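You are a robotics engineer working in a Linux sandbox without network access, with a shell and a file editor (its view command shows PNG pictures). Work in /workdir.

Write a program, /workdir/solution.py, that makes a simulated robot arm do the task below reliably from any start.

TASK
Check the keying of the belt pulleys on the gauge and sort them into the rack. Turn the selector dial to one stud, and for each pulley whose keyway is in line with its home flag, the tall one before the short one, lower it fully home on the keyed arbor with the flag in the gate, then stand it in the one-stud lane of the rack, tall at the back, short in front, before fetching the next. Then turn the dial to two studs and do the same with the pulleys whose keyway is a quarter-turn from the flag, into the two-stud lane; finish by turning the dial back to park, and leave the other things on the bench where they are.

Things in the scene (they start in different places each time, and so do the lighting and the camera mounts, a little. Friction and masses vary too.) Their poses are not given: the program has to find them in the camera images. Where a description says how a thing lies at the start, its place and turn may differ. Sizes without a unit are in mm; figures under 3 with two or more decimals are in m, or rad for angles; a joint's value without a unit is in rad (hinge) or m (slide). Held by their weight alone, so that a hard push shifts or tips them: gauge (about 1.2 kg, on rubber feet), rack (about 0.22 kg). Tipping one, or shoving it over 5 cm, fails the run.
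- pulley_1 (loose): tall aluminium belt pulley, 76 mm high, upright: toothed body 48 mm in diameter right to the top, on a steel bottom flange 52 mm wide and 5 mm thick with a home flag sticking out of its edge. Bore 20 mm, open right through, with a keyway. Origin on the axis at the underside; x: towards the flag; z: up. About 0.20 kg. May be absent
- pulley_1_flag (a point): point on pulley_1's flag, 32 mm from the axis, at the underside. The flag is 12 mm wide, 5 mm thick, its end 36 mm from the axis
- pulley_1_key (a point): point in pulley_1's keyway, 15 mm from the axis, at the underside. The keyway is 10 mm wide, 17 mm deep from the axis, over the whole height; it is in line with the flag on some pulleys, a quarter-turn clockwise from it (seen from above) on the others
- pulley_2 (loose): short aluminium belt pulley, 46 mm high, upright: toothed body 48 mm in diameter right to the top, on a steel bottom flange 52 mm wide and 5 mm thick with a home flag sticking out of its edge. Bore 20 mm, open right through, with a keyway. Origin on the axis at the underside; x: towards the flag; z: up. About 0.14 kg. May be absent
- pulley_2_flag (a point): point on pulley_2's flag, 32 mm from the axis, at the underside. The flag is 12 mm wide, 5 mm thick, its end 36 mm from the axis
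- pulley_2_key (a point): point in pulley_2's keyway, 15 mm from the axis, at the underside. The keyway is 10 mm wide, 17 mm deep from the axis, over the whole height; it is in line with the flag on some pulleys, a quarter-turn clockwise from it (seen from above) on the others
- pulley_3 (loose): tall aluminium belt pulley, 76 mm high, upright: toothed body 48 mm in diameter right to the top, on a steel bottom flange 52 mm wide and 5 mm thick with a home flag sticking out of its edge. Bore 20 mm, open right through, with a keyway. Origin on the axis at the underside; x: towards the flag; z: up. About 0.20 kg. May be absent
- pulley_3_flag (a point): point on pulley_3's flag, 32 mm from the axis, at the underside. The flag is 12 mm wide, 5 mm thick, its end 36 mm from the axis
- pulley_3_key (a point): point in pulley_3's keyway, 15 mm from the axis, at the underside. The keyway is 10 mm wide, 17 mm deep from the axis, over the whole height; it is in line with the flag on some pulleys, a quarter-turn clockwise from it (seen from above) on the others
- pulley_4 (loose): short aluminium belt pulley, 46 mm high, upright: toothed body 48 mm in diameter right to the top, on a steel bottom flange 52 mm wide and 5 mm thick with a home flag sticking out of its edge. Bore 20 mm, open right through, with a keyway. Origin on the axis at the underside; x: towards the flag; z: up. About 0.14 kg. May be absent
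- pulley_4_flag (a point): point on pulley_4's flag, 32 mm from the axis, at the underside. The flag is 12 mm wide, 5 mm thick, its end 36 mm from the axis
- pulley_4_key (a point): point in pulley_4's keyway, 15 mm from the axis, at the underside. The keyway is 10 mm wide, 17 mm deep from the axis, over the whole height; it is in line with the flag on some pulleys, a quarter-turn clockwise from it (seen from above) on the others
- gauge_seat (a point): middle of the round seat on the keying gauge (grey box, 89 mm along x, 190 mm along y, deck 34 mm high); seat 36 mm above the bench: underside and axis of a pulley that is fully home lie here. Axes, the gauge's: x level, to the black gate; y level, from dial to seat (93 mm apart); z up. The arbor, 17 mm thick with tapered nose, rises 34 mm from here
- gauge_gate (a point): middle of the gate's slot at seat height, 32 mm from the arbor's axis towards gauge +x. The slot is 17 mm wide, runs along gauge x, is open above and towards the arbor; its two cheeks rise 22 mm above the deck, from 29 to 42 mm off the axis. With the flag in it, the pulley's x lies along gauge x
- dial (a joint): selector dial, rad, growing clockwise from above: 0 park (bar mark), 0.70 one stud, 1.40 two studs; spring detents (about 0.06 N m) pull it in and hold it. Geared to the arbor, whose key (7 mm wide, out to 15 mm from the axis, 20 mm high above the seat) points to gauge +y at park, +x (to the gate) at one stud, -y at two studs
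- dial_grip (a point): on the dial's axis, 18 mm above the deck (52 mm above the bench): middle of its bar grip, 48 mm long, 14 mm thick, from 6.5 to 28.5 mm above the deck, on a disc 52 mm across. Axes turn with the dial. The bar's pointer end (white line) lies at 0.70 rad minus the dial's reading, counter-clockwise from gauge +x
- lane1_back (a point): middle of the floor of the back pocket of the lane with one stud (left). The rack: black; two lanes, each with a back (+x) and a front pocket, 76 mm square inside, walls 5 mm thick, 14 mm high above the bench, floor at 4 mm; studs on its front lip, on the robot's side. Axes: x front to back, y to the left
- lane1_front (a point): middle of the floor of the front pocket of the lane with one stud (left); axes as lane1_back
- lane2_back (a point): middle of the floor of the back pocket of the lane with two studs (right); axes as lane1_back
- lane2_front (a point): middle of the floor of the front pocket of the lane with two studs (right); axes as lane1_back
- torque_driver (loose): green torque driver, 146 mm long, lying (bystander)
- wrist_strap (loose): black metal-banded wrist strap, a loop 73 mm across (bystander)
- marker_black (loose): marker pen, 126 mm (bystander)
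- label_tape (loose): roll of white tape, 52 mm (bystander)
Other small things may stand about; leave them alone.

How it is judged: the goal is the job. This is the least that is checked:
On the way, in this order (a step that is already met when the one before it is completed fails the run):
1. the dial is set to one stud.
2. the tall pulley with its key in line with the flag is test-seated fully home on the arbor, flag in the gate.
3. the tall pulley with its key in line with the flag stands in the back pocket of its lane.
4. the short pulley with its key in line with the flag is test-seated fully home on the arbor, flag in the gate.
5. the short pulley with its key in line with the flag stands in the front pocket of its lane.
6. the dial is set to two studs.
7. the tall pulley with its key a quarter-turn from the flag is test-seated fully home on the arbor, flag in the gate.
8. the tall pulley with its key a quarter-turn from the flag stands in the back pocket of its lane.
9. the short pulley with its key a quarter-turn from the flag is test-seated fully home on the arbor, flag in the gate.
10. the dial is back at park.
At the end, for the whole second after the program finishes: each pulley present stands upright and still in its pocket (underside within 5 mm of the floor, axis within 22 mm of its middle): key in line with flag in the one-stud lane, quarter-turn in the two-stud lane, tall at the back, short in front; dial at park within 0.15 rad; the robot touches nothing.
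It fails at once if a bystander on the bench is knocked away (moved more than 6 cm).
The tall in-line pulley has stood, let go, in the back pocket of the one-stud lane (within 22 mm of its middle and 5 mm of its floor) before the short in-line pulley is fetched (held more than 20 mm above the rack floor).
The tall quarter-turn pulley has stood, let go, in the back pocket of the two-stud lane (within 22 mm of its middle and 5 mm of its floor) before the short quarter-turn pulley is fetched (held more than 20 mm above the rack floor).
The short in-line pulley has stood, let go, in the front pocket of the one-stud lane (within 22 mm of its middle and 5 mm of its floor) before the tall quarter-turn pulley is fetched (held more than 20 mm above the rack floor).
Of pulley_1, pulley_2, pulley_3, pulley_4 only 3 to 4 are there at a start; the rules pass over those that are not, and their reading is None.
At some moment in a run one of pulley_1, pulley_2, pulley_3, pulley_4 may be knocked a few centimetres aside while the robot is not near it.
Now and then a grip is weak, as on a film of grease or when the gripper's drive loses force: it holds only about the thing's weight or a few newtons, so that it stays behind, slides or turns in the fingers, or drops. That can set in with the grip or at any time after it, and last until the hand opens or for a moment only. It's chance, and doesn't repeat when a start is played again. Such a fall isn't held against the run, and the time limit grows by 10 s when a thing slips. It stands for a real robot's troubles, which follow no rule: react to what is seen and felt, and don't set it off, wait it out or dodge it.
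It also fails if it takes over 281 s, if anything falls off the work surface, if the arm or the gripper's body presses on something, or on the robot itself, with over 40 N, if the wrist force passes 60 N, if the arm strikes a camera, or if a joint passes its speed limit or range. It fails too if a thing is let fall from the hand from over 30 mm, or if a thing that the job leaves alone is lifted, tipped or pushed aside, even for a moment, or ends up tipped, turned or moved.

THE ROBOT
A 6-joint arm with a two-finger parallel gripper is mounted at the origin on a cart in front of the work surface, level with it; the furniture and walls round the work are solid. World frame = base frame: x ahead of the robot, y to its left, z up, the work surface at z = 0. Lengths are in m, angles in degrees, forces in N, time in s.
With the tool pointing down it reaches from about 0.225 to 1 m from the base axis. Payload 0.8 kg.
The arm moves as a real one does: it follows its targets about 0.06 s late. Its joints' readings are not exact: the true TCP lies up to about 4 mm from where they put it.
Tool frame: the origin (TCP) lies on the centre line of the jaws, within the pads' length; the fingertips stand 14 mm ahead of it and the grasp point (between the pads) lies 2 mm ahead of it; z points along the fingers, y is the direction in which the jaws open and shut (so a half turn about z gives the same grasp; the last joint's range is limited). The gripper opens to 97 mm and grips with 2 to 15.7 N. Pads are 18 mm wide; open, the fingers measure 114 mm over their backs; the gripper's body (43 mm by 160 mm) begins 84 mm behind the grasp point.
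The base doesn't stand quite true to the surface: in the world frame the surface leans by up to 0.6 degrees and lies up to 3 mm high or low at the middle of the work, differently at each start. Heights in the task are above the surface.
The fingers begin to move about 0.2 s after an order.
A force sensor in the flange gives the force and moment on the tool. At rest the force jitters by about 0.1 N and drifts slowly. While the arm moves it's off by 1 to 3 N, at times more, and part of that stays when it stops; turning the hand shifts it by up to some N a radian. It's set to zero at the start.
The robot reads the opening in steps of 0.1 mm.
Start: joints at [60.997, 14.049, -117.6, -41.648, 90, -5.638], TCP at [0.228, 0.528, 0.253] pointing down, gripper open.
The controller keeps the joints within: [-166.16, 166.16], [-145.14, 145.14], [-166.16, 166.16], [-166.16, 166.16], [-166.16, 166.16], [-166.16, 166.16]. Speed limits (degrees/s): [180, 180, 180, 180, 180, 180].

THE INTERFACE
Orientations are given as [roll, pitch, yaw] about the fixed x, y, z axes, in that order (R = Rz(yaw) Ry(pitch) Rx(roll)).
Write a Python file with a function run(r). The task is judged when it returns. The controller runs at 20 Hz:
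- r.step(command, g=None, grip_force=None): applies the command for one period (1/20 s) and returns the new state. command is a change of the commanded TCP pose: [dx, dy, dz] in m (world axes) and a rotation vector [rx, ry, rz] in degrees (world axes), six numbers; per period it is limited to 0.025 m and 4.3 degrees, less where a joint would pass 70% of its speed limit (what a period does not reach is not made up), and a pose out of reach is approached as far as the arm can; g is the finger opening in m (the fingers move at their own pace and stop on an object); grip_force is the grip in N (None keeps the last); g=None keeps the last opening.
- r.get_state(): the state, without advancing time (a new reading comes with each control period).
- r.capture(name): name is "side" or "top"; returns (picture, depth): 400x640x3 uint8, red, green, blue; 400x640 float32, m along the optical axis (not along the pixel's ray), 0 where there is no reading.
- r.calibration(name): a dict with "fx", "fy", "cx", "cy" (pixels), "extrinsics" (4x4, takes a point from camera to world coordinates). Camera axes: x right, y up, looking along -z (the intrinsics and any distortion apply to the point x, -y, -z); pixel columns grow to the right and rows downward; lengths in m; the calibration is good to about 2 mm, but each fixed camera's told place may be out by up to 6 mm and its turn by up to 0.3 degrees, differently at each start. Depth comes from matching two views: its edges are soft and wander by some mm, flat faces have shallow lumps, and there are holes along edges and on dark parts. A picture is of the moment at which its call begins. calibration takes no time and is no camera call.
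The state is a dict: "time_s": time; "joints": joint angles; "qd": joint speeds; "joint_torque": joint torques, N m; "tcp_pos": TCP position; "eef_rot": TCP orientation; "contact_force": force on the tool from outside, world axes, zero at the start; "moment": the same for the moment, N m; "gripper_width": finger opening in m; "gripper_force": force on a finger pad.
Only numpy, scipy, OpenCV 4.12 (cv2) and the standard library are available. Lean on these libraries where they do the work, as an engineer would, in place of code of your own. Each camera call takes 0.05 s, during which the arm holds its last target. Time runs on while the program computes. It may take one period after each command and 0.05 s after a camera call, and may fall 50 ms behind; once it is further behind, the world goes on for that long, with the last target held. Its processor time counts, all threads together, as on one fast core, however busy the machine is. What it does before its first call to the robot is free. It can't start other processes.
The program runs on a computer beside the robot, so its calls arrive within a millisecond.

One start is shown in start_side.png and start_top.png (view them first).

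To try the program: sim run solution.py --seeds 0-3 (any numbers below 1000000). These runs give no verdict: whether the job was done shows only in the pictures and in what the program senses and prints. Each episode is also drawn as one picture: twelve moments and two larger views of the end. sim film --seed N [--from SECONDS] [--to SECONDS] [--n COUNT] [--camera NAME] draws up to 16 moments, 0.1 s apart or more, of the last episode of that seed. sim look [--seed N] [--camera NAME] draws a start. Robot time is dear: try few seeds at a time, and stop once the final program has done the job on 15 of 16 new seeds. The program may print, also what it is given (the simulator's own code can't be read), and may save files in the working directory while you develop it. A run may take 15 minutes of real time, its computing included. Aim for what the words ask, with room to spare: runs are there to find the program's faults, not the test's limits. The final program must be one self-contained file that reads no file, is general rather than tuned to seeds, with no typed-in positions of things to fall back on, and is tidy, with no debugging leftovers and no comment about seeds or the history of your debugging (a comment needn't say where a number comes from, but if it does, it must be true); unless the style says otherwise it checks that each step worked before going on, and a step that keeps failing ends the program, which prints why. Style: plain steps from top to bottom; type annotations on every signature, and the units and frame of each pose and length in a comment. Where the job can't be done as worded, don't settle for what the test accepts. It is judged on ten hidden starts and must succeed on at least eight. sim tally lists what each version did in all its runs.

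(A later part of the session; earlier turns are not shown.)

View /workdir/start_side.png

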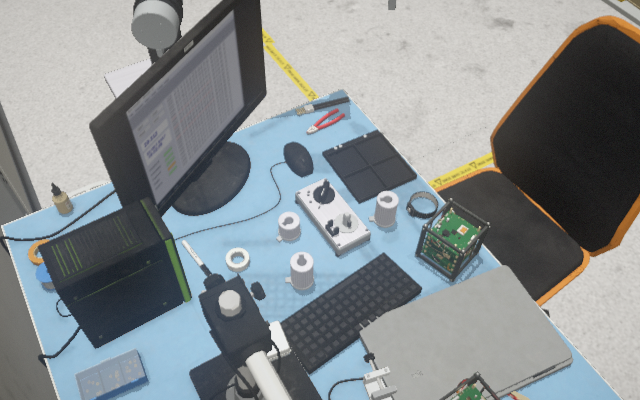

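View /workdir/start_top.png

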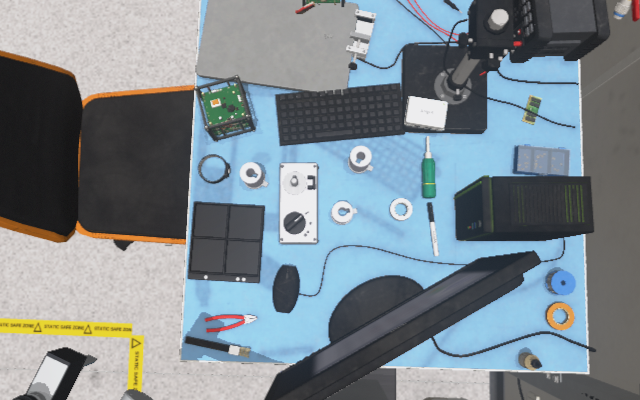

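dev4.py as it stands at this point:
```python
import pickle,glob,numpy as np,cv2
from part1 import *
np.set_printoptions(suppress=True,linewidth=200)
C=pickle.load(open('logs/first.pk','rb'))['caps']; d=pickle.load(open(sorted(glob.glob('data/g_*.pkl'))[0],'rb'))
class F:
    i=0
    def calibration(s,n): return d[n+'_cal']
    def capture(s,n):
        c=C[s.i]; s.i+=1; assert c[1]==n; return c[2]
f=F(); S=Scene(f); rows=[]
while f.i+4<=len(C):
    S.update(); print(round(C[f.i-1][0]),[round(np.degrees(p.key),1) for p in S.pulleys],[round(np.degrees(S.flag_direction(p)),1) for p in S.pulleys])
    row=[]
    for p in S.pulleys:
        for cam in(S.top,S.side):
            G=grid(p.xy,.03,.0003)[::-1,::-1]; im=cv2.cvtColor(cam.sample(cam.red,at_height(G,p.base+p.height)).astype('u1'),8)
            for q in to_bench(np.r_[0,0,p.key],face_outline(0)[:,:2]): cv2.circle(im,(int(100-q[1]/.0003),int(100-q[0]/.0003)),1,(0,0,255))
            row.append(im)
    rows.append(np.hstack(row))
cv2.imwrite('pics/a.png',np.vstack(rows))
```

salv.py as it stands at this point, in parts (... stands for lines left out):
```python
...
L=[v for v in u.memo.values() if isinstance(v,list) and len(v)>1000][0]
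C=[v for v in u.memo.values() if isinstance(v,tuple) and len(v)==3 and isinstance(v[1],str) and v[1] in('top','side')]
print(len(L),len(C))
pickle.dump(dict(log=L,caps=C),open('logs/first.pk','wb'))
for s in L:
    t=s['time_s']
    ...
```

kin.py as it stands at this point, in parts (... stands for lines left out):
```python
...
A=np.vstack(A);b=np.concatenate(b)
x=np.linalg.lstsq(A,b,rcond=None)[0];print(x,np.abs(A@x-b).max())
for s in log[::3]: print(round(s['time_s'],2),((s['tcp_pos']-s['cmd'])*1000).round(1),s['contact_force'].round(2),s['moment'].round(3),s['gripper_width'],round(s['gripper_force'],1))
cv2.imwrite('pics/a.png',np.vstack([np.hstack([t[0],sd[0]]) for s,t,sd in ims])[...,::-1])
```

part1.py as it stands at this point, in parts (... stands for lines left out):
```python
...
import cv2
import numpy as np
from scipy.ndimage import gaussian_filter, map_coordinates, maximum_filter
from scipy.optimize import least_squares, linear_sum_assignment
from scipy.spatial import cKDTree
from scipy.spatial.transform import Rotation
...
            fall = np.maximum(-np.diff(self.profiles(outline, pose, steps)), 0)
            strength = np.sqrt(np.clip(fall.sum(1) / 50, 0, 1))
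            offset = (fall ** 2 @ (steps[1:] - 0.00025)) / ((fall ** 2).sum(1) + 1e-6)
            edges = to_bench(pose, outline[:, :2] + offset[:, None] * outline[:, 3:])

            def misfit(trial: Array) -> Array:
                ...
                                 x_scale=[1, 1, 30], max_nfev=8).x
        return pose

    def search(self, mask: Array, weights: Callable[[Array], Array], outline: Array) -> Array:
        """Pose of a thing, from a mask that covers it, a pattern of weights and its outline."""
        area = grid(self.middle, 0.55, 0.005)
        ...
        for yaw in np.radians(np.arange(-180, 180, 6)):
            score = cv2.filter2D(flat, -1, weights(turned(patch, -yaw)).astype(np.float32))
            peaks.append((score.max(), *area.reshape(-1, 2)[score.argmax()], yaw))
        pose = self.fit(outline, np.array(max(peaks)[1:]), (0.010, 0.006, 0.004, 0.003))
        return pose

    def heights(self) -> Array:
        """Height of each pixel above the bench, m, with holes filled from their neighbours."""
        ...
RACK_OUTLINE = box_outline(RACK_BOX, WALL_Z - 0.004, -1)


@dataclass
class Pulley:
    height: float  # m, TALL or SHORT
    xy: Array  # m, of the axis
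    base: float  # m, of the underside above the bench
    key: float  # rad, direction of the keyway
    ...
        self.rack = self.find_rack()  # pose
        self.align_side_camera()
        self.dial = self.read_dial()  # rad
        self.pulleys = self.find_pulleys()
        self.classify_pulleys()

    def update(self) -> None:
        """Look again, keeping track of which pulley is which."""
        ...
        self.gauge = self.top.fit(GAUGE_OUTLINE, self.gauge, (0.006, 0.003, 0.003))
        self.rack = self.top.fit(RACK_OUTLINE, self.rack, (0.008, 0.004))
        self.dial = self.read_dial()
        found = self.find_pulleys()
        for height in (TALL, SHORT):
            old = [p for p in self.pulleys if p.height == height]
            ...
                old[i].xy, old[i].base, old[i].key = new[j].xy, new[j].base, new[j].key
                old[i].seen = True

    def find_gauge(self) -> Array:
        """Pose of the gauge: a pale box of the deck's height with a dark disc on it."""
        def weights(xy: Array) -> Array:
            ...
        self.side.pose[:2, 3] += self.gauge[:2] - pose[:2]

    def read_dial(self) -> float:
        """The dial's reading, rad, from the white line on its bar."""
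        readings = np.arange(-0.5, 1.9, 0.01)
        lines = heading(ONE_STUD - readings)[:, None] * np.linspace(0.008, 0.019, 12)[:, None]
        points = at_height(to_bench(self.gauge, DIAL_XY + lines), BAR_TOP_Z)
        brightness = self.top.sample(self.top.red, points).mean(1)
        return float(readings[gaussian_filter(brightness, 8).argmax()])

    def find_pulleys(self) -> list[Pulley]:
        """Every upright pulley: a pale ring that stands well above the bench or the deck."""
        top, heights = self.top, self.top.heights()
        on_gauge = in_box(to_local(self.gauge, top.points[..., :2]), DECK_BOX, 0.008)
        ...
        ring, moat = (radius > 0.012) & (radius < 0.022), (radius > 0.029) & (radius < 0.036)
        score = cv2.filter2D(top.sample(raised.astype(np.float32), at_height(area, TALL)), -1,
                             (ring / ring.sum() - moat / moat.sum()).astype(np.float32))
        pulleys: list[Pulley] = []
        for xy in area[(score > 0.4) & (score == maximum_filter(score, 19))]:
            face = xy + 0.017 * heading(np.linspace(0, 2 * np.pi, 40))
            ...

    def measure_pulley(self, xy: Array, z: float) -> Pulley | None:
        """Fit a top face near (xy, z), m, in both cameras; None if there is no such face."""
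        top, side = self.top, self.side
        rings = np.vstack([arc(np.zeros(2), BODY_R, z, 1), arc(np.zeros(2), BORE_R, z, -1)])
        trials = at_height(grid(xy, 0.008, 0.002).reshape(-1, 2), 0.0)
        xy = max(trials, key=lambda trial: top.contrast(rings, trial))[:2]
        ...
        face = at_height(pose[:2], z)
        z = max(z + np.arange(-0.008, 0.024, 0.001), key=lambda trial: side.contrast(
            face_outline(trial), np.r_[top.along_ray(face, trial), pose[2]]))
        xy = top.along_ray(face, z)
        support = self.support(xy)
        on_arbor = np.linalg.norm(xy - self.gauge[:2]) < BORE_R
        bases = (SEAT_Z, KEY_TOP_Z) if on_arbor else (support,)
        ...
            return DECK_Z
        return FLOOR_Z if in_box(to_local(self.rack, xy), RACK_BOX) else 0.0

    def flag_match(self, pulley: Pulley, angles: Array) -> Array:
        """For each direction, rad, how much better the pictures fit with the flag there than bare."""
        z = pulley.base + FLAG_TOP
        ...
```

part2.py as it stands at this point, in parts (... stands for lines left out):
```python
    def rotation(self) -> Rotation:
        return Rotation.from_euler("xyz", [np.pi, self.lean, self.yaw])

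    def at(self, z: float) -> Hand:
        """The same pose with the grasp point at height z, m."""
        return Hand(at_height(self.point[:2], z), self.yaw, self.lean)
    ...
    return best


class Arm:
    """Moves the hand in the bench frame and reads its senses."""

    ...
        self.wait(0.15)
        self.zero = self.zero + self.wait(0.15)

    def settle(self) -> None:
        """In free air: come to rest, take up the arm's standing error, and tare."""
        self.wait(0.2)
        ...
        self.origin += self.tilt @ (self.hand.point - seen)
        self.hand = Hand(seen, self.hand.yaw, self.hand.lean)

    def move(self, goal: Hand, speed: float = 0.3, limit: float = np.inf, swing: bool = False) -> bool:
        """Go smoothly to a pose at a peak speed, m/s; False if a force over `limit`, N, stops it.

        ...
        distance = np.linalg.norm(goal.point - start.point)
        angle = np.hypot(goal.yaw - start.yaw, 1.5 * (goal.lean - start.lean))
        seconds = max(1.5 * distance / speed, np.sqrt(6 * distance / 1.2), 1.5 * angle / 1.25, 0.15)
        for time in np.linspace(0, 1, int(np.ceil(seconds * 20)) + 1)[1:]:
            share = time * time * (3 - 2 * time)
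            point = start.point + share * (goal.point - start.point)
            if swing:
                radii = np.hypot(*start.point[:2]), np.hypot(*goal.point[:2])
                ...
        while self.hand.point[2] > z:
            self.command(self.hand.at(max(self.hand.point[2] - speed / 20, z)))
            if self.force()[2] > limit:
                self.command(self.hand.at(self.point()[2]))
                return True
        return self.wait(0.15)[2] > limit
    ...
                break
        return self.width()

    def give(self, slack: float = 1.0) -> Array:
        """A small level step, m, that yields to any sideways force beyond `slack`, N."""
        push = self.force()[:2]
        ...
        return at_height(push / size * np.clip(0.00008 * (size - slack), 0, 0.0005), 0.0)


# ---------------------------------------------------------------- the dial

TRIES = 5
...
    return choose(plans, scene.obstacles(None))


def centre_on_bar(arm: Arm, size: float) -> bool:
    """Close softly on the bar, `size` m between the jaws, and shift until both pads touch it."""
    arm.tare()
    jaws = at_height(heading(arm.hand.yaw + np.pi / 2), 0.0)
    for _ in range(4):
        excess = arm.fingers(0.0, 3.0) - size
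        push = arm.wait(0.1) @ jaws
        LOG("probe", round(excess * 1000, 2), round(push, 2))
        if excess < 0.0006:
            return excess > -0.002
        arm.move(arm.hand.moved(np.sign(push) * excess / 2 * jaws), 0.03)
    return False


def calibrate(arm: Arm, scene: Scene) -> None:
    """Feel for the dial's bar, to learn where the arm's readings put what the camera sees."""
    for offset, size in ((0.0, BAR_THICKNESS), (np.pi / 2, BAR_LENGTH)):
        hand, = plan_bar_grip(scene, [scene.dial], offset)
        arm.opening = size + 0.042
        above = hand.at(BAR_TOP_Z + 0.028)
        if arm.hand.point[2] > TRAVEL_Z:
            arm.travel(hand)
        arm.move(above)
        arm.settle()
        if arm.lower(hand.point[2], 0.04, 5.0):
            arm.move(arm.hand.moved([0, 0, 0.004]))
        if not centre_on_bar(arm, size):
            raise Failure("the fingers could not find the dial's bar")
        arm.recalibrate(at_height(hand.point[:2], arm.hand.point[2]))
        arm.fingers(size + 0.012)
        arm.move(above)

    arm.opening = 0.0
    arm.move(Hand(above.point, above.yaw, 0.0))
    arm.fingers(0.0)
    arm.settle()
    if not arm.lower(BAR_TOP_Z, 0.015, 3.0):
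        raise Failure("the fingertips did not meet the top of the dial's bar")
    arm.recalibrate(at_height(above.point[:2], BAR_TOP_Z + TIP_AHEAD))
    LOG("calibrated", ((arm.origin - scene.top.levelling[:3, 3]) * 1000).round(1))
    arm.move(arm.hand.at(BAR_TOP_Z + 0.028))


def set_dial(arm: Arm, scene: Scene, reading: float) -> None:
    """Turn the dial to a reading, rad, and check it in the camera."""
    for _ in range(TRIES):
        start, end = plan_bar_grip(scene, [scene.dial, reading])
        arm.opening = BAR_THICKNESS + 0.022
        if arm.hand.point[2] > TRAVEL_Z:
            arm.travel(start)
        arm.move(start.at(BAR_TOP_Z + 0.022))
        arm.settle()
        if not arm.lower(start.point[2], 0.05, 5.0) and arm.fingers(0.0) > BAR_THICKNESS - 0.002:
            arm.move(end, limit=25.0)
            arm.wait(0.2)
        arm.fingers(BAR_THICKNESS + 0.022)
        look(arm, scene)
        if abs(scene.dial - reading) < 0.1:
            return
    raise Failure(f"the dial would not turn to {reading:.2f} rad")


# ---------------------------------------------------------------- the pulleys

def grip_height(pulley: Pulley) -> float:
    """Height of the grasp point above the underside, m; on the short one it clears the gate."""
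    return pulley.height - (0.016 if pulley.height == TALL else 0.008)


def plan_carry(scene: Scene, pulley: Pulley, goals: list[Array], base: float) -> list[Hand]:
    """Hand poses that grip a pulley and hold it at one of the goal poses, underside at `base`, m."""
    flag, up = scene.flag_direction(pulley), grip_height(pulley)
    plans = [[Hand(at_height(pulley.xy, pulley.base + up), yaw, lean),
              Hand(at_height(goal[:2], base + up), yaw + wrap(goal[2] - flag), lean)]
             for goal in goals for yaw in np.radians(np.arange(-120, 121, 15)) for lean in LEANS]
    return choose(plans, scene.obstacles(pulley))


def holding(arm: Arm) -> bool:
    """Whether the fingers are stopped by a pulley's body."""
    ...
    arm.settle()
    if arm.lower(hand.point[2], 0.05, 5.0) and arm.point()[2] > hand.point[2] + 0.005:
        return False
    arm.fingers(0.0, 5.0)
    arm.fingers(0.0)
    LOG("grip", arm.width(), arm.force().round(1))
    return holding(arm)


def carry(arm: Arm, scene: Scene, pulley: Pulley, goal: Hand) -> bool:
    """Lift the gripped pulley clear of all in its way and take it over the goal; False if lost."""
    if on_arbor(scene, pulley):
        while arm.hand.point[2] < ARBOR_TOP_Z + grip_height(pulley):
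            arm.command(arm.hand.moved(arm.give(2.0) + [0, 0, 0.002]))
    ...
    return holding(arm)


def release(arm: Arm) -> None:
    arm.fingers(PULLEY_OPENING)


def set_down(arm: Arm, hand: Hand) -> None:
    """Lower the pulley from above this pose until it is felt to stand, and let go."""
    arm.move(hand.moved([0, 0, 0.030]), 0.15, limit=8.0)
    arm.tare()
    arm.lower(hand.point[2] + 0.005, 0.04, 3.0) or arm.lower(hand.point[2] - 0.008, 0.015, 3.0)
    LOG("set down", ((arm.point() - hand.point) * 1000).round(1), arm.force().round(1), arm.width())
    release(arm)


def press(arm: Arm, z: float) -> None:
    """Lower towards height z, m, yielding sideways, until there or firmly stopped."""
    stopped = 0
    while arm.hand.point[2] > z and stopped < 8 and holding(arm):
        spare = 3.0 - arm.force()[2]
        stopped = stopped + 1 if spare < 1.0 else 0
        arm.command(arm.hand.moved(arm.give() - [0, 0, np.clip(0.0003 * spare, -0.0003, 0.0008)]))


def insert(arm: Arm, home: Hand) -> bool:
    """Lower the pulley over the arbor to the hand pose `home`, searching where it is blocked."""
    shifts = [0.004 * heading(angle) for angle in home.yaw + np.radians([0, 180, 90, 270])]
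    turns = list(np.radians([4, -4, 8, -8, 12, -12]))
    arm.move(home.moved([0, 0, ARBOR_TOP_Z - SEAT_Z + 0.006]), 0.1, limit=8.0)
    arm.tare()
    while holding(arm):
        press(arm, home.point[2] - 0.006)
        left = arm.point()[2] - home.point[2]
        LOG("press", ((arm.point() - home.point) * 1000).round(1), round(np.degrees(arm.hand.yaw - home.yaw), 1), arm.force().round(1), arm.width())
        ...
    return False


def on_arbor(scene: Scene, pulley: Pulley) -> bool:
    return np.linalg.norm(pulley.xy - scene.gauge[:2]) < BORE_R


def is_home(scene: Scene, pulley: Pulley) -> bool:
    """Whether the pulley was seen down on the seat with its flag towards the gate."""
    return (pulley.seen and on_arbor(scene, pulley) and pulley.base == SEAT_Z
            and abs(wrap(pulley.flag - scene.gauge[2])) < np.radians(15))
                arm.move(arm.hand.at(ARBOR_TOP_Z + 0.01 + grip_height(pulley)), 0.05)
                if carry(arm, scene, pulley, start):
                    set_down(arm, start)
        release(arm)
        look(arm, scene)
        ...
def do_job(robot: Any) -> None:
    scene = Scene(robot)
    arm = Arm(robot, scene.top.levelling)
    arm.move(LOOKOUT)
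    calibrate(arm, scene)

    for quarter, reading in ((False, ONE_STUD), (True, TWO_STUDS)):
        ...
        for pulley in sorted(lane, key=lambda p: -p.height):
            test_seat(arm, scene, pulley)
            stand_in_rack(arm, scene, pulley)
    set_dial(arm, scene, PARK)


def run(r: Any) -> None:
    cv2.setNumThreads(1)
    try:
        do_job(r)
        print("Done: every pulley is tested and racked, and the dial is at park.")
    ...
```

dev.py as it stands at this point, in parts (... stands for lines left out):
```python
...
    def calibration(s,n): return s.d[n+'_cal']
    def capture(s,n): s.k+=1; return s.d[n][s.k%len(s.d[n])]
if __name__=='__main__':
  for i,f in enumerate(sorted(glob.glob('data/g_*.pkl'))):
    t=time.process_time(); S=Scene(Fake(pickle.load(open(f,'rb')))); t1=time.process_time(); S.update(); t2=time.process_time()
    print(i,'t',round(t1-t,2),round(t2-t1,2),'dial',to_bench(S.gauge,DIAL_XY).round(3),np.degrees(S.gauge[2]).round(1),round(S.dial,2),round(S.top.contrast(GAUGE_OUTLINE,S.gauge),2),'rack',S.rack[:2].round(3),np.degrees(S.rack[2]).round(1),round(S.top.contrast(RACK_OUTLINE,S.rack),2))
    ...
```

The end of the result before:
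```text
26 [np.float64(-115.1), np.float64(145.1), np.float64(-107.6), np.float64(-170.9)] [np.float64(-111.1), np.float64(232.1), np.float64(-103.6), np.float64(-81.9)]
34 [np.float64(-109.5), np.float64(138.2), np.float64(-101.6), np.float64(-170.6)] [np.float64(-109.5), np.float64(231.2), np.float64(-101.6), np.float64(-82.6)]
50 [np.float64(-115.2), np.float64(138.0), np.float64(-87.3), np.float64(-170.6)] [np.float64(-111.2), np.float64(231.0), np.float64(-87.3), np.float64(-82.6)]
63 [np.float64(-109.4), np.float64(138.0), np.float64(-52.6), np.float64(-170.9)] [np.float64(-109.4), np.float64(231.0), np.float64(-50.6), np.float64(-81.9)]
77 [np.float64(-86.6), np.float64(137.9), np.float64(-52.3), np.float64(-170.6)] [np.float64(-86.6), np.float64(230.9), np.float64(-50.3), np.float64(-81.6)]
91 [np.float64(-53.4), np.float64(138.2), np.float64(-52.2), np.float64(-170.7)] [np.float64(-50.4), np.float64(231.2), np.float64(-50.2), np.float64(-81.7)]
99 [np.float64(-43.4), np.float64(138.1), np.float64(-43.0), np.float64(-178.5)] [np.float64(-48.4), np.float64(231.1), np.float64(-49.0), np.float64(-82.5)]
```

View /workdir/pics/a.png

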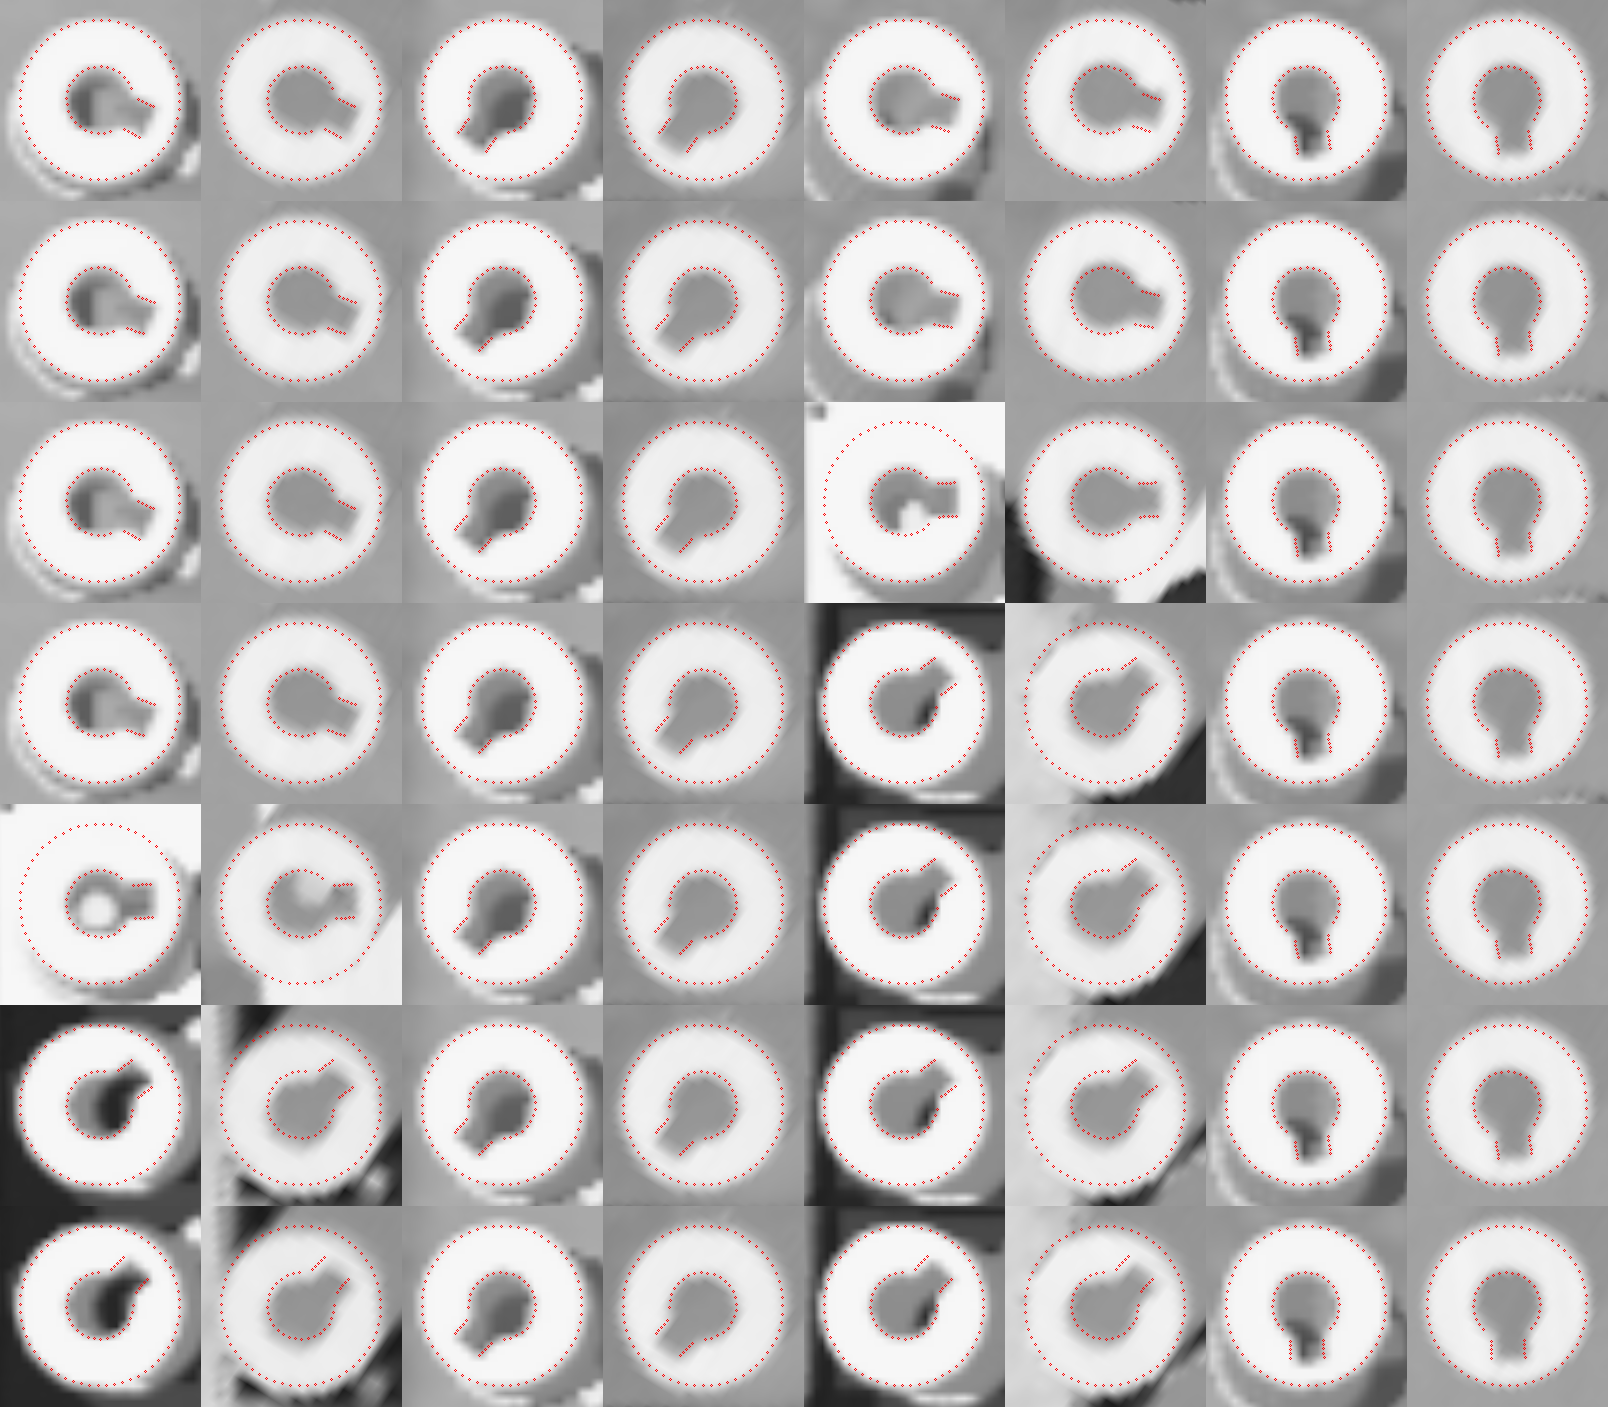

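```bash
cd /workdir; cat > tr.py <<'E'
import pickle,numpy as np,cv2,sys
from scipy.spatial.transform import Rotation as Ro
L=pickle.load(open('logs/first.pk','rb'))['log']
t=np.array([s['time_s'] for s in L]);P=np.array([s['tcp_pos'] for s in L]);c=np.array([s['c'][:3] for s in L]);F=np.array([s['contact_force'] for s in L])
C=np.cumsum(c,0); C+=P[0]-C[0]
Cd=np.stack([np.interp(np.arange(len(t))-1.3,np.arange(len(t)),C[:,k]) for k in range(3)],1)
E=(P-Cd)*1000
def plot(t0,t1):
    im=np.full((750,2000,3),255,'u1'); m=(t>t0)&(t<t1); X=(t[m]-t0)/(t1-t0)*2000
    for s in range(int(t0),int(t1)):
        x=int((s-t0)/(t1-t0)*2000);cv2.line(im,(x,0),(x,750),(220,220,220));cv2.putText(im,str(s),(x,12),0,.4,0)
    for y0,Y,sc,st in((130,E[m]-np.median(E[m],0),25,1),(400,(P[m]-[.55,.15,.1])*1000,.5,100),(630,F[m],8,5)):
        for k in range(-4,5): cv2.line(im,(0,int(y0-k*st*sc)),(2000,int(y0-k*st*sc)),(0,0,0) if k==0 else (230,230,230))
        for k,col in enumerate([(0,0,255),(0,160,0),(255,0,0)]): cv2.polylines(im,[np.c_[X,y0-Y[:,k]*sc].astype('i4')],False,col)
    return im
cv2.imwrite('pics/a.png',np.vstack([plot(34,62),plot(62,90)]))
E
python3 tr.py
```

View /workdir/pics/a.png

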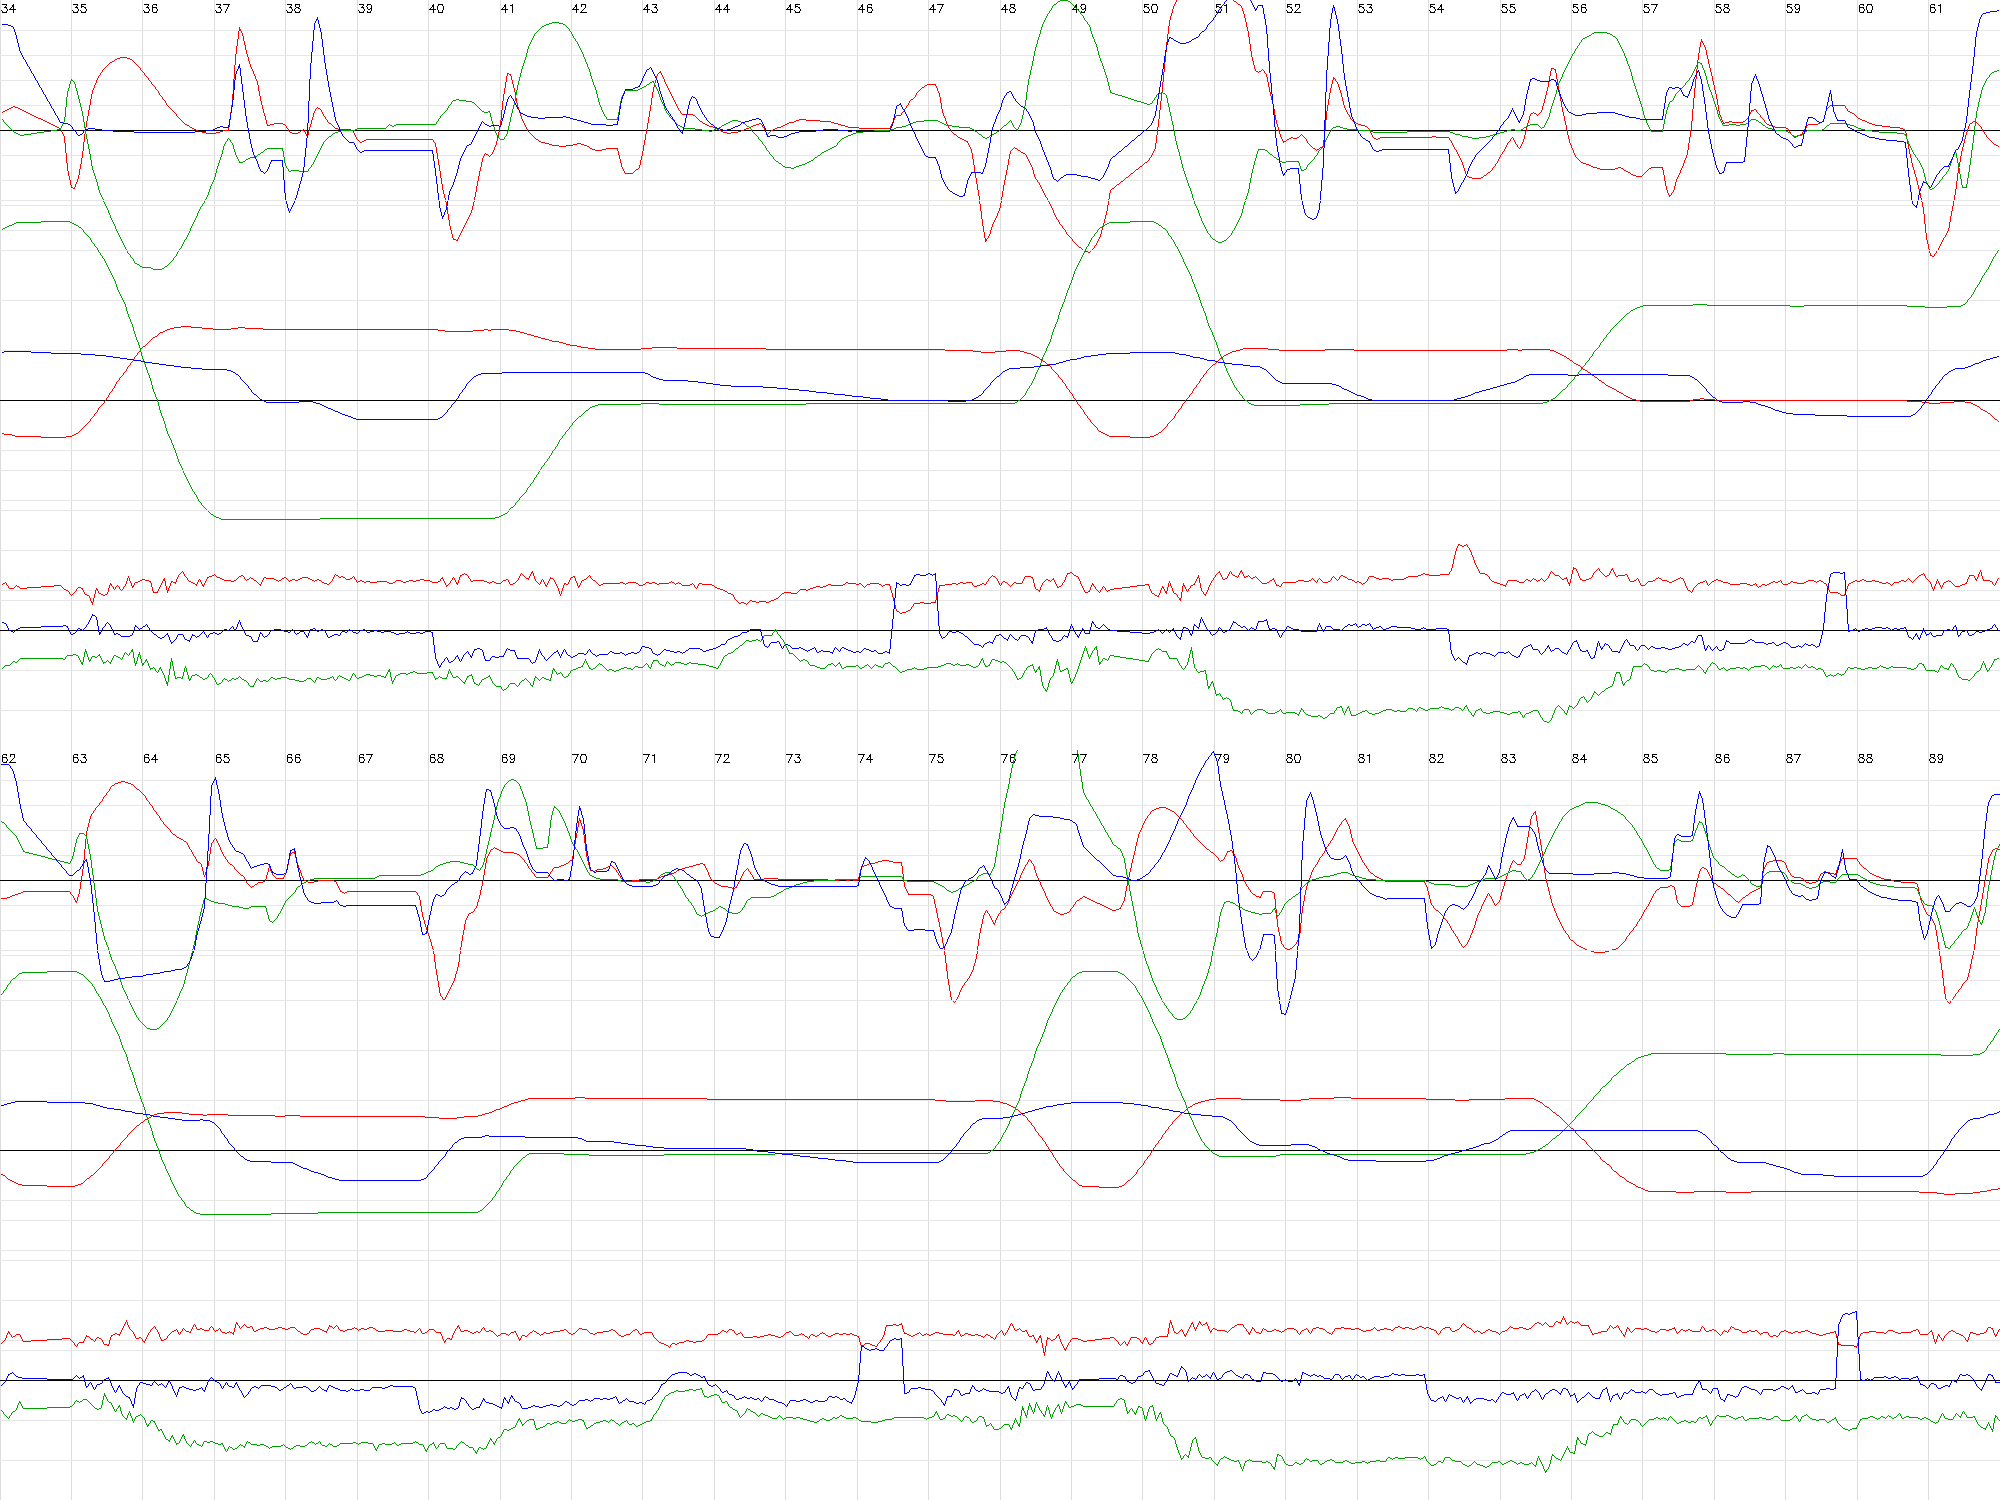

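```bash
cd /workdir; python3 - <<'E'
s=open('part1.py').read()
a=s.index("            edges = to_bench(pose, outline"); b=s.index("    def search(self")
s=s[:a]+'''            normals = turned(outline[:, 3:], pose[2])
            swings = (turned(outline[:, :2], np.pi / 2) * outline[:, 3:]).sum(1)
            slopes, change = np.c_[normals, swings], np.zeros(3)
            for _ in range(4):  # least squares, reweighted against stray edges
                weight = strength / np.hypot(1, (offset - slopes @ change) / 0.0015)
                change = np.linalg.lstsq(slopes * weight[:, None], offset * weight, rcond=None)[0]
            pose = pose + change
        return pose

'''+s[b:]
s=s.replace("from scipy.optimize import least_squares, linear_sum_assignment","from scipy.optimize import linear_sum_assignment")
s=s.replace('''        pose = self.fit(outline, np.array(max(peaks)[1:]), (0.010, 0.006, 0.004, 0.003))
        return pose
''','''        return self.fit(outline, np.array(max(peaks)[1:]), (0.010, 0.006, 0.004, 0.003, 0.003))
''')
s=s.replace('''@dataclass
class Pulley:''','''@dataclass
class Face:
    """The top face of an upright pulley, as the cameras see it."""
    point: Array  # m, its middle
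    key: float  # rad, direction of the keyway


@dataclass
class Pulley:''')
s=s.replace('''        self.pulleys = self.find_pulleys()
        self.classify_pulleys()
''','''        self.pulleys = []
        for face in self.find_faces():
            height = min((TALL, SHORT), key=lambda h: self.misfit(face, h))
            if self.misfit(face, height) < HEIGHT_SLACK:
                self.pulleys.append(Pulley(height, *self.stand(face, height), face.key))
        self.classify_pulleys()
''')
a=s.index("        found = self.find_pulleys()"); b=s.index("    def find_gauge(")
s=s[:a]+'''        faces = self.find_faces()
        # The root favours one long move over several short ones.
        cost = np.array([[np.linalg.norm(face.point[:2] - p.xy) ** 0.5
                          + 100 * (self.misfit(face, p.height) > HEIGHT_SLACK)
                          for face in faces] for p in self.pulleys])
        for pulley in self.pulleys:
            pulley.seen = False
        for i, j in zip(*linear_sum_assignment(cost)):
            if cost[i, j] < 100:
                pulley = self.pulleys[i]
                pulley.xy, pulley.base = self.stand(faces[j], pulley.height)
                pulley.key, pulley.seen = faces[j].key, True

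'''+s[b:]
s=s.replace('''    def find_pulleys(self) -> list[Pulley]:
        """Every upright pulley: a pale ring that stands well above the bench or the deck."""''','''    def find_faces(self) -> list[Face]:
        """Every pulley's top face: a pale ring that stands well above the bench or the deck."""''')
a=s.index("        pulleys: list[Pulley] = []"); b=s.index("        top, side = self.top, self.side\n        rings")
s=s[:a]+'''        faces: list[Face] = []
        for xy in area[(score > 0.4) & (score == maximum_filter(score, 19))]:
            rim = xy + 0.017 * heading(np.linspace(0, 2 * np.pi, 40))
            z = np.percentile(top.sample(heights, at_height(rim, TALL)), 65)
            face = self.measure_face(top.along_ray(at_height(xy, TALL), z), z)
            if face and all(np.linalg.norm(face.point - f.point) > BODY_R for f in faces):
                faces.append(face)
        return faces

    def measure_face(self, xy: Array, z: float) -> Face | None:
        """Fit a top face near (xy, z), m, in both cameras; None if there is no such face."""
'''+s[b:]
a=s.index("        xy = top.along_ray(face, z)\n"); b=s.index("    def flag_match(")
s=s[:a]+'''        pose = np.r_[top.along_ray(face, z), pose[2]]
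        other = side.fit(face_outline(z), pose, (0.003, 0.003, 0.003))
        usable = side.contrast(face_outline(z), other) > 0.5
        key = pose[2] + usable * np.clip(wrap(other[2] - pose[2]), -0.2, 0.2) / 2
        face = Face(at_height(pose[:2], z), float(wrap(key)))
        face.dbg = np.degrees(other[2] - pose[2])
        return face

    def on_arbor(self, xy: Array) -> bool:
        """Whether a pulley with its axis at xy, m, has the arbor in its bore."""
        return bool(np.linalg.norm(xy - self.gauge[:2]) < BORE_R)

    def stand(self, face: Face, height: float) -> tuple[Array, float]:
        """Axis xy and underside height, m, of a pulley of this height that shows this face."""
        xy, base = face.point[:2], face.point[2] - height
        if self.on_arbor(xy):
            base = SEAT_Z if base < SEAT_Z + 0.007 else min(base, ARBOR_TOP_Z)
        elif in_box(to_local(self.gauge, xy), DECK_BOX):
            base = DECK_Z
        else:
            base = FLOOR_Z if in_box(to_local(self.rack, xy), RACK_BOX) else 0.0
        return self.top.along_ray(face.point, base + height), base

    def misfit(self, face: Face, height: float) -> float:
        """How far, m, the face is from the top of a pulley of this height standing there."""
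        return abs(self.stand(face, height)[1] + height - face.point[2])

'''+s[b:]
s=s.replace('''

@dataclass
class Face:''','''
HEIGHT_SLACK = 0.014  # m, just under half the difference between tall and short


@dataclass
class Face:''',1).replace("-1)\n\nHEIGHT_SLACK","-1)\nHEIGHT_SLACK")
s=s.replace('''        return float(readings[gaussian_filter(brightness, 8).argmax()])''','''        reading = float(readings[gaussian_filter(brightness, 8).argmax()])
        detent = min((PARK, ONE_STUD, TWO_STUDS), key=lambda d: abs(d - reading))
        return detent if abs(detent - reading) < 0.15 else reading''')
s=s.replace('''from the white line on its bar."""''','''from the white line on its bar; near a detent, the detent's."""''')
open('part1.py','w').write(s)

s=open('part2.py').read()
a=s.index("    def settle(self)"); b=s.index("    def move(self")
s=s[:a]+'''    def shift_frame(self, shift: Array) -> None:
        """Move the bench frame's origin by a vector, m, without moving the hand."""
        self.origin += self.tilt @ shift
        self.hand = self.hand.moved(-shift)

'''+s[b:]
s=s.replace("arm.settle()","arm.tare()")
s=s.replace("self.command(self.hand.at(self.point()[2]))","self.command(self.hand.at(self.point()[2] + 0.0003))")
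a=s.index("    def give(self"); b=s.index("# ---------------------------------------------------------------- the dial")
s=s[:a]+'''    def give(self, slack: float) -> Array:
        """A small level step, m, that yields to any sideways force beyond `slack`, N."""
        push = self.force()[:2]
        size = np.linalg.norm(push) + 1e-9
        return at_height(push / size * np.clip(0.00012 * (size - slack), 0, 0.0006), 0.0)


'''+s[b:]
a=s.index("def centre_on_bar("); b=s.index("# ---------------------------------------------------------------- the pulleys")
s=s[:a]+'''def centre_on_bar(arm: Arm, size: float) -> bool:
    """Close softly on the bar, `size` m between the jaws, and shift until both pads touch it."""
    for _ in range(5):
        excess = arm.fingers(0.0, 3.0) - size
        push = arm.force() @ arm.hand.jaws()
        LOG("probe", round(excess * 1000, 2), round(push, 2))
        if excess < 0.0005:
            return excess > -0.002
        arm.move(arm.hand.moved(np.sign(push) * excess / 2 * arm.hand.jaws()), 0.03)
    return False


def straddle_bar(arm: Arm, hand: Hand, opening: float) -> bool:
    """Come down to this pose on the bar with the jaws at `opening`, m; False if they land on it."""
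    arm.opening = opening
    if arm.hand.point[2] > TRAVEL_Z:
        arm.travel(hand)
    arm.move(hand.at(BAR_TOP_Z + 0.026))
    arm.tare()
    return not arm.lower(hand.point[2], 0.04, 5.0)


def calibrate(arm: Arm, scene: Scene) -> None:
    """Feel for the dial's bar, to learn where the arm's readings put what the camera sees."""
    for offset, size in ((np.pi / 2, BAR_LENGTH), (0.0, BAR_THICKNESS)):
        hand, = plan_bar_grip(scene, [scene.dial], offset)
        for _ in range(TRIES):
            if straddle_bar(arm, hand, size + 0.040):
                arm.sent_position = np.array(arm.state["tcp_pos"])  # the arm sags at the start
                if centre_on_bar(arm, size):
                    break
            arm.fingers(size + 0.040)
            arm.move(arm.hand.at(BAR_TOP_Z + 0.026))
        else:
            raise Failure("the fingers could not find the dial's bar")
        arm.shift_frame((arm.point() - hand.point) @ hand.jaws() * hand.jaws())
        arm.fingers(size + 0.016)
        arm.move(arm.hand.at(BAR_TOP_Z + 0.026))

    arm.opening = 0.0
    arm.move(Hand(at_height(hand.point[:2], BAR_TOP_Z + 0.024), hand.yaw, 0.0))
    arm.fingers(0.0)
    arm.tare()
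    if not arm.lower(BAR_TOP_Z, 0.015, 3.0):
        raise Failure("the fingertips did not meet the top of the dial's bar")
    arm.shift_frame(np.array([0, 0, arm.point()[2] - TIP_AHEAD - BAR_TOP_Z]))
    LOG("calibrated", ((arm.origin - scene.top.levelling[:3, 3]) * 1000).round(1))
    arm.move(arm.hand.at(BAR_TOP_Z + 0.026))


def twist_bar(arm: Arm, yaw: float) -> bool:
    """Grip the bar lightly and turn the hand to a yaw, rad; True if the bar came all the way."""
    if arm.fingers(0.0, 8.0) < BAR_THICKNESS - 0.002:
        return False
    start = arm.hand.yaw
    for share in smooth_shares(0.4 + 1.5 * abs(yaw - start)):
        slack = 2.0 + 6.0 * abs(arm.hand.yaw - start)  # N: the sensor's zero moves with the turn
        arm.command(arm.hand.moved(arm.give(slack), start + share * (yaw - start) - arm.hand.yaw))
        if np.linalg.norm(arm.force()) > 30.0:
            return False
    arm.wait(0.3)
    LOG("twist", arm.width(), arm.force().round(1))
    return abs(arm.width() - BAR_THICKNESS) < 0.0008  # a bar left behind spreads the jaws


def set_dial(arm: Arm, scene: Scene, reading: float) -> None:
    """Turn the dial to a reading, rad, and check it by feel and in the camera."""
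    for _ in range(TRIES):
        start, end = plan_bar_grip(scene, [scene.dial, reading])
        turned_fully = straddle_bar(arm, start, BAR_THICKNESS + 0.022) and twist_bar(arm, end.yaw)
        arm.fingers(BAR_THICKNESS + 0.022)
        look(arm, scene)
        if turned_fully and scene.dial == reading:
            return
    raise Failure(f"the dial would not turn to {reading:.2f} rad")


'''+s[b:]
s=s.replace('''    def at(self, z''','''    def jaws(self) -> Array:
        """Unit vector along which the jaws open."""
        return at_height(heading(self.yaw + np.pi / 2), 0.0)

    def at(self, z''')
s=s.replace('''        for time in np.linspace(0, 1, int(np.ceil(seconds * 20)) + 1)[1:]:
            share = time * time * (3 - 2 * time)
''','''        for share in smooth_shares(seconds):
''')
s=s.replace('''class Arm:''','''def smooth_shares(seconds: float) -> Array:
    """The share of a move that is done after each control period, starting and ending at rest."""
    time = np.linspace(0, 1, int(np.ceil(seconds * 20)) + 1)[1:]
    return time * time * (3 - 2 * time)


class Arm:''')
a=s.index("def press("); b=s.index("def insert(")
s=s[:a]+'''def press(arm: Arm, z: float) -> None:
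    """Lower to the seat's height z, m, yielding sideways, until the pulley is stopped."""
    heights = []
    while arm.hand.point[2] > z - 0.006 and holding(arm) and len(heights) < 200:
        heights.append(arm.point()[2])
        spare = 4.0 - arm.force()[2]  # N, below the wanted downward push
        stalled = len(heights) > 12 and heights[-12] - heights[-1] < 0.0003
        if spare < 1.0 and (stalled or heights[-1] < z + 0.004):
            return
        down = np.clip(0.0003 * spare, -0.0002, 0.001)
        arm.command(arm.hand.moved(arm.give(0.8) - [0, 0, down]))


'''+s[b:]
s=s.replace("press(arm, home.point[2] - 0.006)","press(arm, home.point[2])")
s=s.replace('''def on_arbor(scene: Scene, pulley: Pulley) -> bool:
    return np.linalg.norm(pulley.xy - scene.gauge[:2]) < BORE_R


''','').replace("on_arbor(scene, pulley)","scene.on_arbor(pulley.xy)")
s=s.replace('''    arm.fingers(0.0, 5.0)
    arm.fingers(0.0)
''','''    arm.fingers(0.0, 5.0)
    arm.grip_force = FULL_GRIP
    arm.wait(0.25)
''')
s=s.replace('''def release(arm: Arm) -> None:
    arm.fingers(PULLEY_OPENING)


''','').replace('''    release(arm)


def press''','''

def press''').replace("release(arm)","arm.fingers(PULLEY_OPENING)")
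s=s.replace("    arm.move(LOOKOUT)\n","")
s=s.replace('''    set_dial(arm, scene, PARK)
''','''    set_dial(arm, scene, PARK)

    for pulley in scene.pulleys:  # one may have been knocked since it was racked
        if not is_racked(scene, pulley):
            stand_in_rack(arm, scene, pulley)
''')
open('part2.py','w').write(s)
E
cat > tail.py <<'E'


import pickle as _pk, time as _tm, traceback as _tb, os as _os
np.set_printoptions(suppress=True, linewidth=250, legacy='1.25')
_R = None
def LOG(*a):
    t = _R.get_state()['time_s']
    line = f"{t:6.1f} [{_tm.time()-_R.t0:4.0f}] " + " ".join(map(str, a))
    open(_R.dir + '/msg.txt', 'a').write(line + '\n')
class _Rec:
    def __init__(s, r):
        s.r = r; s.log = []; s.n = 0; s.t0 = _tm.time(); s.dir = f'/workdir/logs/r_{int(s.t0*1000)}'; _os.makedirs(s.dir)
        _pk.dump({n: r.calibration(n) for n in ('top', 'side')}, open(s.dir + '/cal.pk', 'wb'))
    def step(s, c, g=None, f=None):
        st = s.r.step(c, g, f); s.log.append(dict(st, c=c, g=g, f=f, wall=_tm.time() - s.t0))
        if len(s.log) % 1000 == 0: s.save()
        return st
    def save(s): _pk.dump(s.log, open(s.dir + '/log.pk', 'wb'))
    def get_state(s): return s.r.get_state()
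    def calibration(s, n): return s.r.calibration(n)
    def capture(s, n):
        o = s.r.capture(n); _pk.dump((s.r.get_state()['time_s'], n, o), open(s.dir + f'/c{s.n:03d}.pk', 'wb')); s.n += 1; return o
_run = run
def run(r):
    global _R
    _R = _Rec(r); print(_R.dir)
    try: _run(_R)
    except Exception: print(_tb.format_exc())
    finally: _R.save(); print('wall', round(_tm.time() - _R.t0))
E
cat > dev.py <<'E'
import pickle,glob,time,sys,numpy as np,cv2
from part1 import *
np.set_printoptions(suppress=True,linewidth=200,legacy='1.25')
class Fake:
    def __init__(s,d): s.d=d; s.k=0
    def calibration(s,n): return s.d[n+'_cal']
    def capture(s,n): s.k+=1; return s.d[n][s.k%len(s.d[n])]
if __name__=='__main__':
  cv2.setNumThreads(1)
  for i,f in enumerate(sorted(glob.glob('data/g_*.pkl'))):
    S=Scene(Fake(pickle.load(open(f,'rb'))))
    print(i,np.degrees(S.gauge[2]).round(1),S.dial,[(round(f.dbg,1),round(1000*min(S.misfit(f,TALL),S.misfit(f,SHORT)),1)) for f in S.find_faces()],[np.degrees(S.flag_direction(p)-p.flag).round() for p in S.pulleys])
E
export OPENBLAS_NUM_THREADS=1; python3 dev.py; python3 dev4.py; df -h /workdir | tail -1
```

```text
0 -89.1 0.0 [(-1.9, 0.4), (-1.3, 1.1), (-1.7, 1.8), (-0.5, 0.7)] [2.0, -1.0, 2.0, 1.0]
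1 -86.0 0.0 [(0.5, 1.0), (-2.8, 1.3), (-1.1, 1.4), (-2.0, 0.7)] [-1.0, 1.0, 1.0, -1.0]
2 -89.2 0.0 [(-1.8, 0.9), (-1.0, 0.4), (-2.0, 1.0), (-0.2, 0.8)] [-1.0, 0.0, -1.0, 0.0]
3 -91.9 0.0 [(-1.3, 0.6), (0.5, 0.7), (-0.2, 0.4), (0.0, 1.0)] [2.0, 0.0, 0.0, 2.0]
4 -88.6 0.0 [(-0.4, 0.4), (-0.3, 2.1), (-2.5, 0.7), (0.3, 1.9)] [2.0, 0.0, 0.0, 2.0]
5 -94.3 0.0 [(-2.0, 0.0), (-0.9, 1.6), (-0.5, 0.2), (0.2, 0.7)] [1.0, 0.0, 0.0, 0.0]
6 -94.2 0.0 [(-2.4, 1.6), (-1.9, 2.5), (-0.6, 2.2)] [0.0, 0.0, 0.0]
7 -90.9 0.0 [(-0.8, 2.4), (0.4, 1.2), (-1.2, 3.3), (-2.3, 3.0)] [-2.0, 1.0, 0.0, -1.0]
8 -87.7 0.0 [(-1.9, 0.7), (-1.5, 1.8), (-1.3, 0.4), (-1.6, 0.1)] [1.0, -1.0, 0.0, 1.0]
26 [np.float64(-112.6), np.float64(142.0), np.float64(-103.5), np.float64(-174.1)] [np.float64(-110.6), np.float64(231.0), np.float64(-102.5), np.float64(-82.1)]
34 [np.float64(-112.6), np.float64(142.0), np.float64(-103.5), np.float64(-174.0)] [np.float64(-110.6), np.float64(231.0), np.float64(-102.5), np.float64(-82.0)]
50 [np.float64(-112.7), np.float64(142.0), np.float64(-87.3), np.float64(-174.0)] [np.float64(-110.7), np.float64(231.0), np.float64(-87.3), np.float64(-82.0)]
63 [np.float64(-112.6), np.float64(142.0), np.float64(-48.2), np.float64(-174.0)] [np.float64(-110.6), np.float64(231.0), np.float64(-49.2), np.float64(-83.0)]
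77 [np.float64(-86.5), np.float64(142.0), np.float64(-48.2), np.float64(-174.0)] [np.float64(-86.5), np.float64(231.0), np.float64(-49.2), np.float64(-82.0)]
91 [np.float64(-48.3), np.float64(142.0), np.float64(-48.3), np.float64(-174.0)] [np.float64(-49.3), np.float64(231.0), np.float64(-49.3), np.float64(-83.0)]
99 [np.float64(-48.4), np.float64(142.1), np.float64(-48.3), np.float64(-174.0)] [np.float64(-49.4), np.float64(231.1), np.float64(-50.3), np.float64(-83.0)]
/dev/vda        252G  2.5G   79G   4% /
Traceback (most recent call last):
  File "/workdir/dev.py", line 11, in <module>
    S=Scene(Fake(pickle.load(open(f,'rb'))))
  File "/workdir/part1.py", line 274, in __init__
    self.classify_pulleys()
    ~~~~~~~~~~~~~~~~~~~~~^^
  File "/workdir/part1.py", line 448, in classify_pulleys
    raise Failure(f"{len(self.pulleys)} pulleys were found instead of 3 or 4")
part1.Failure: 5 pulleys were found instead of 3 or 4
```

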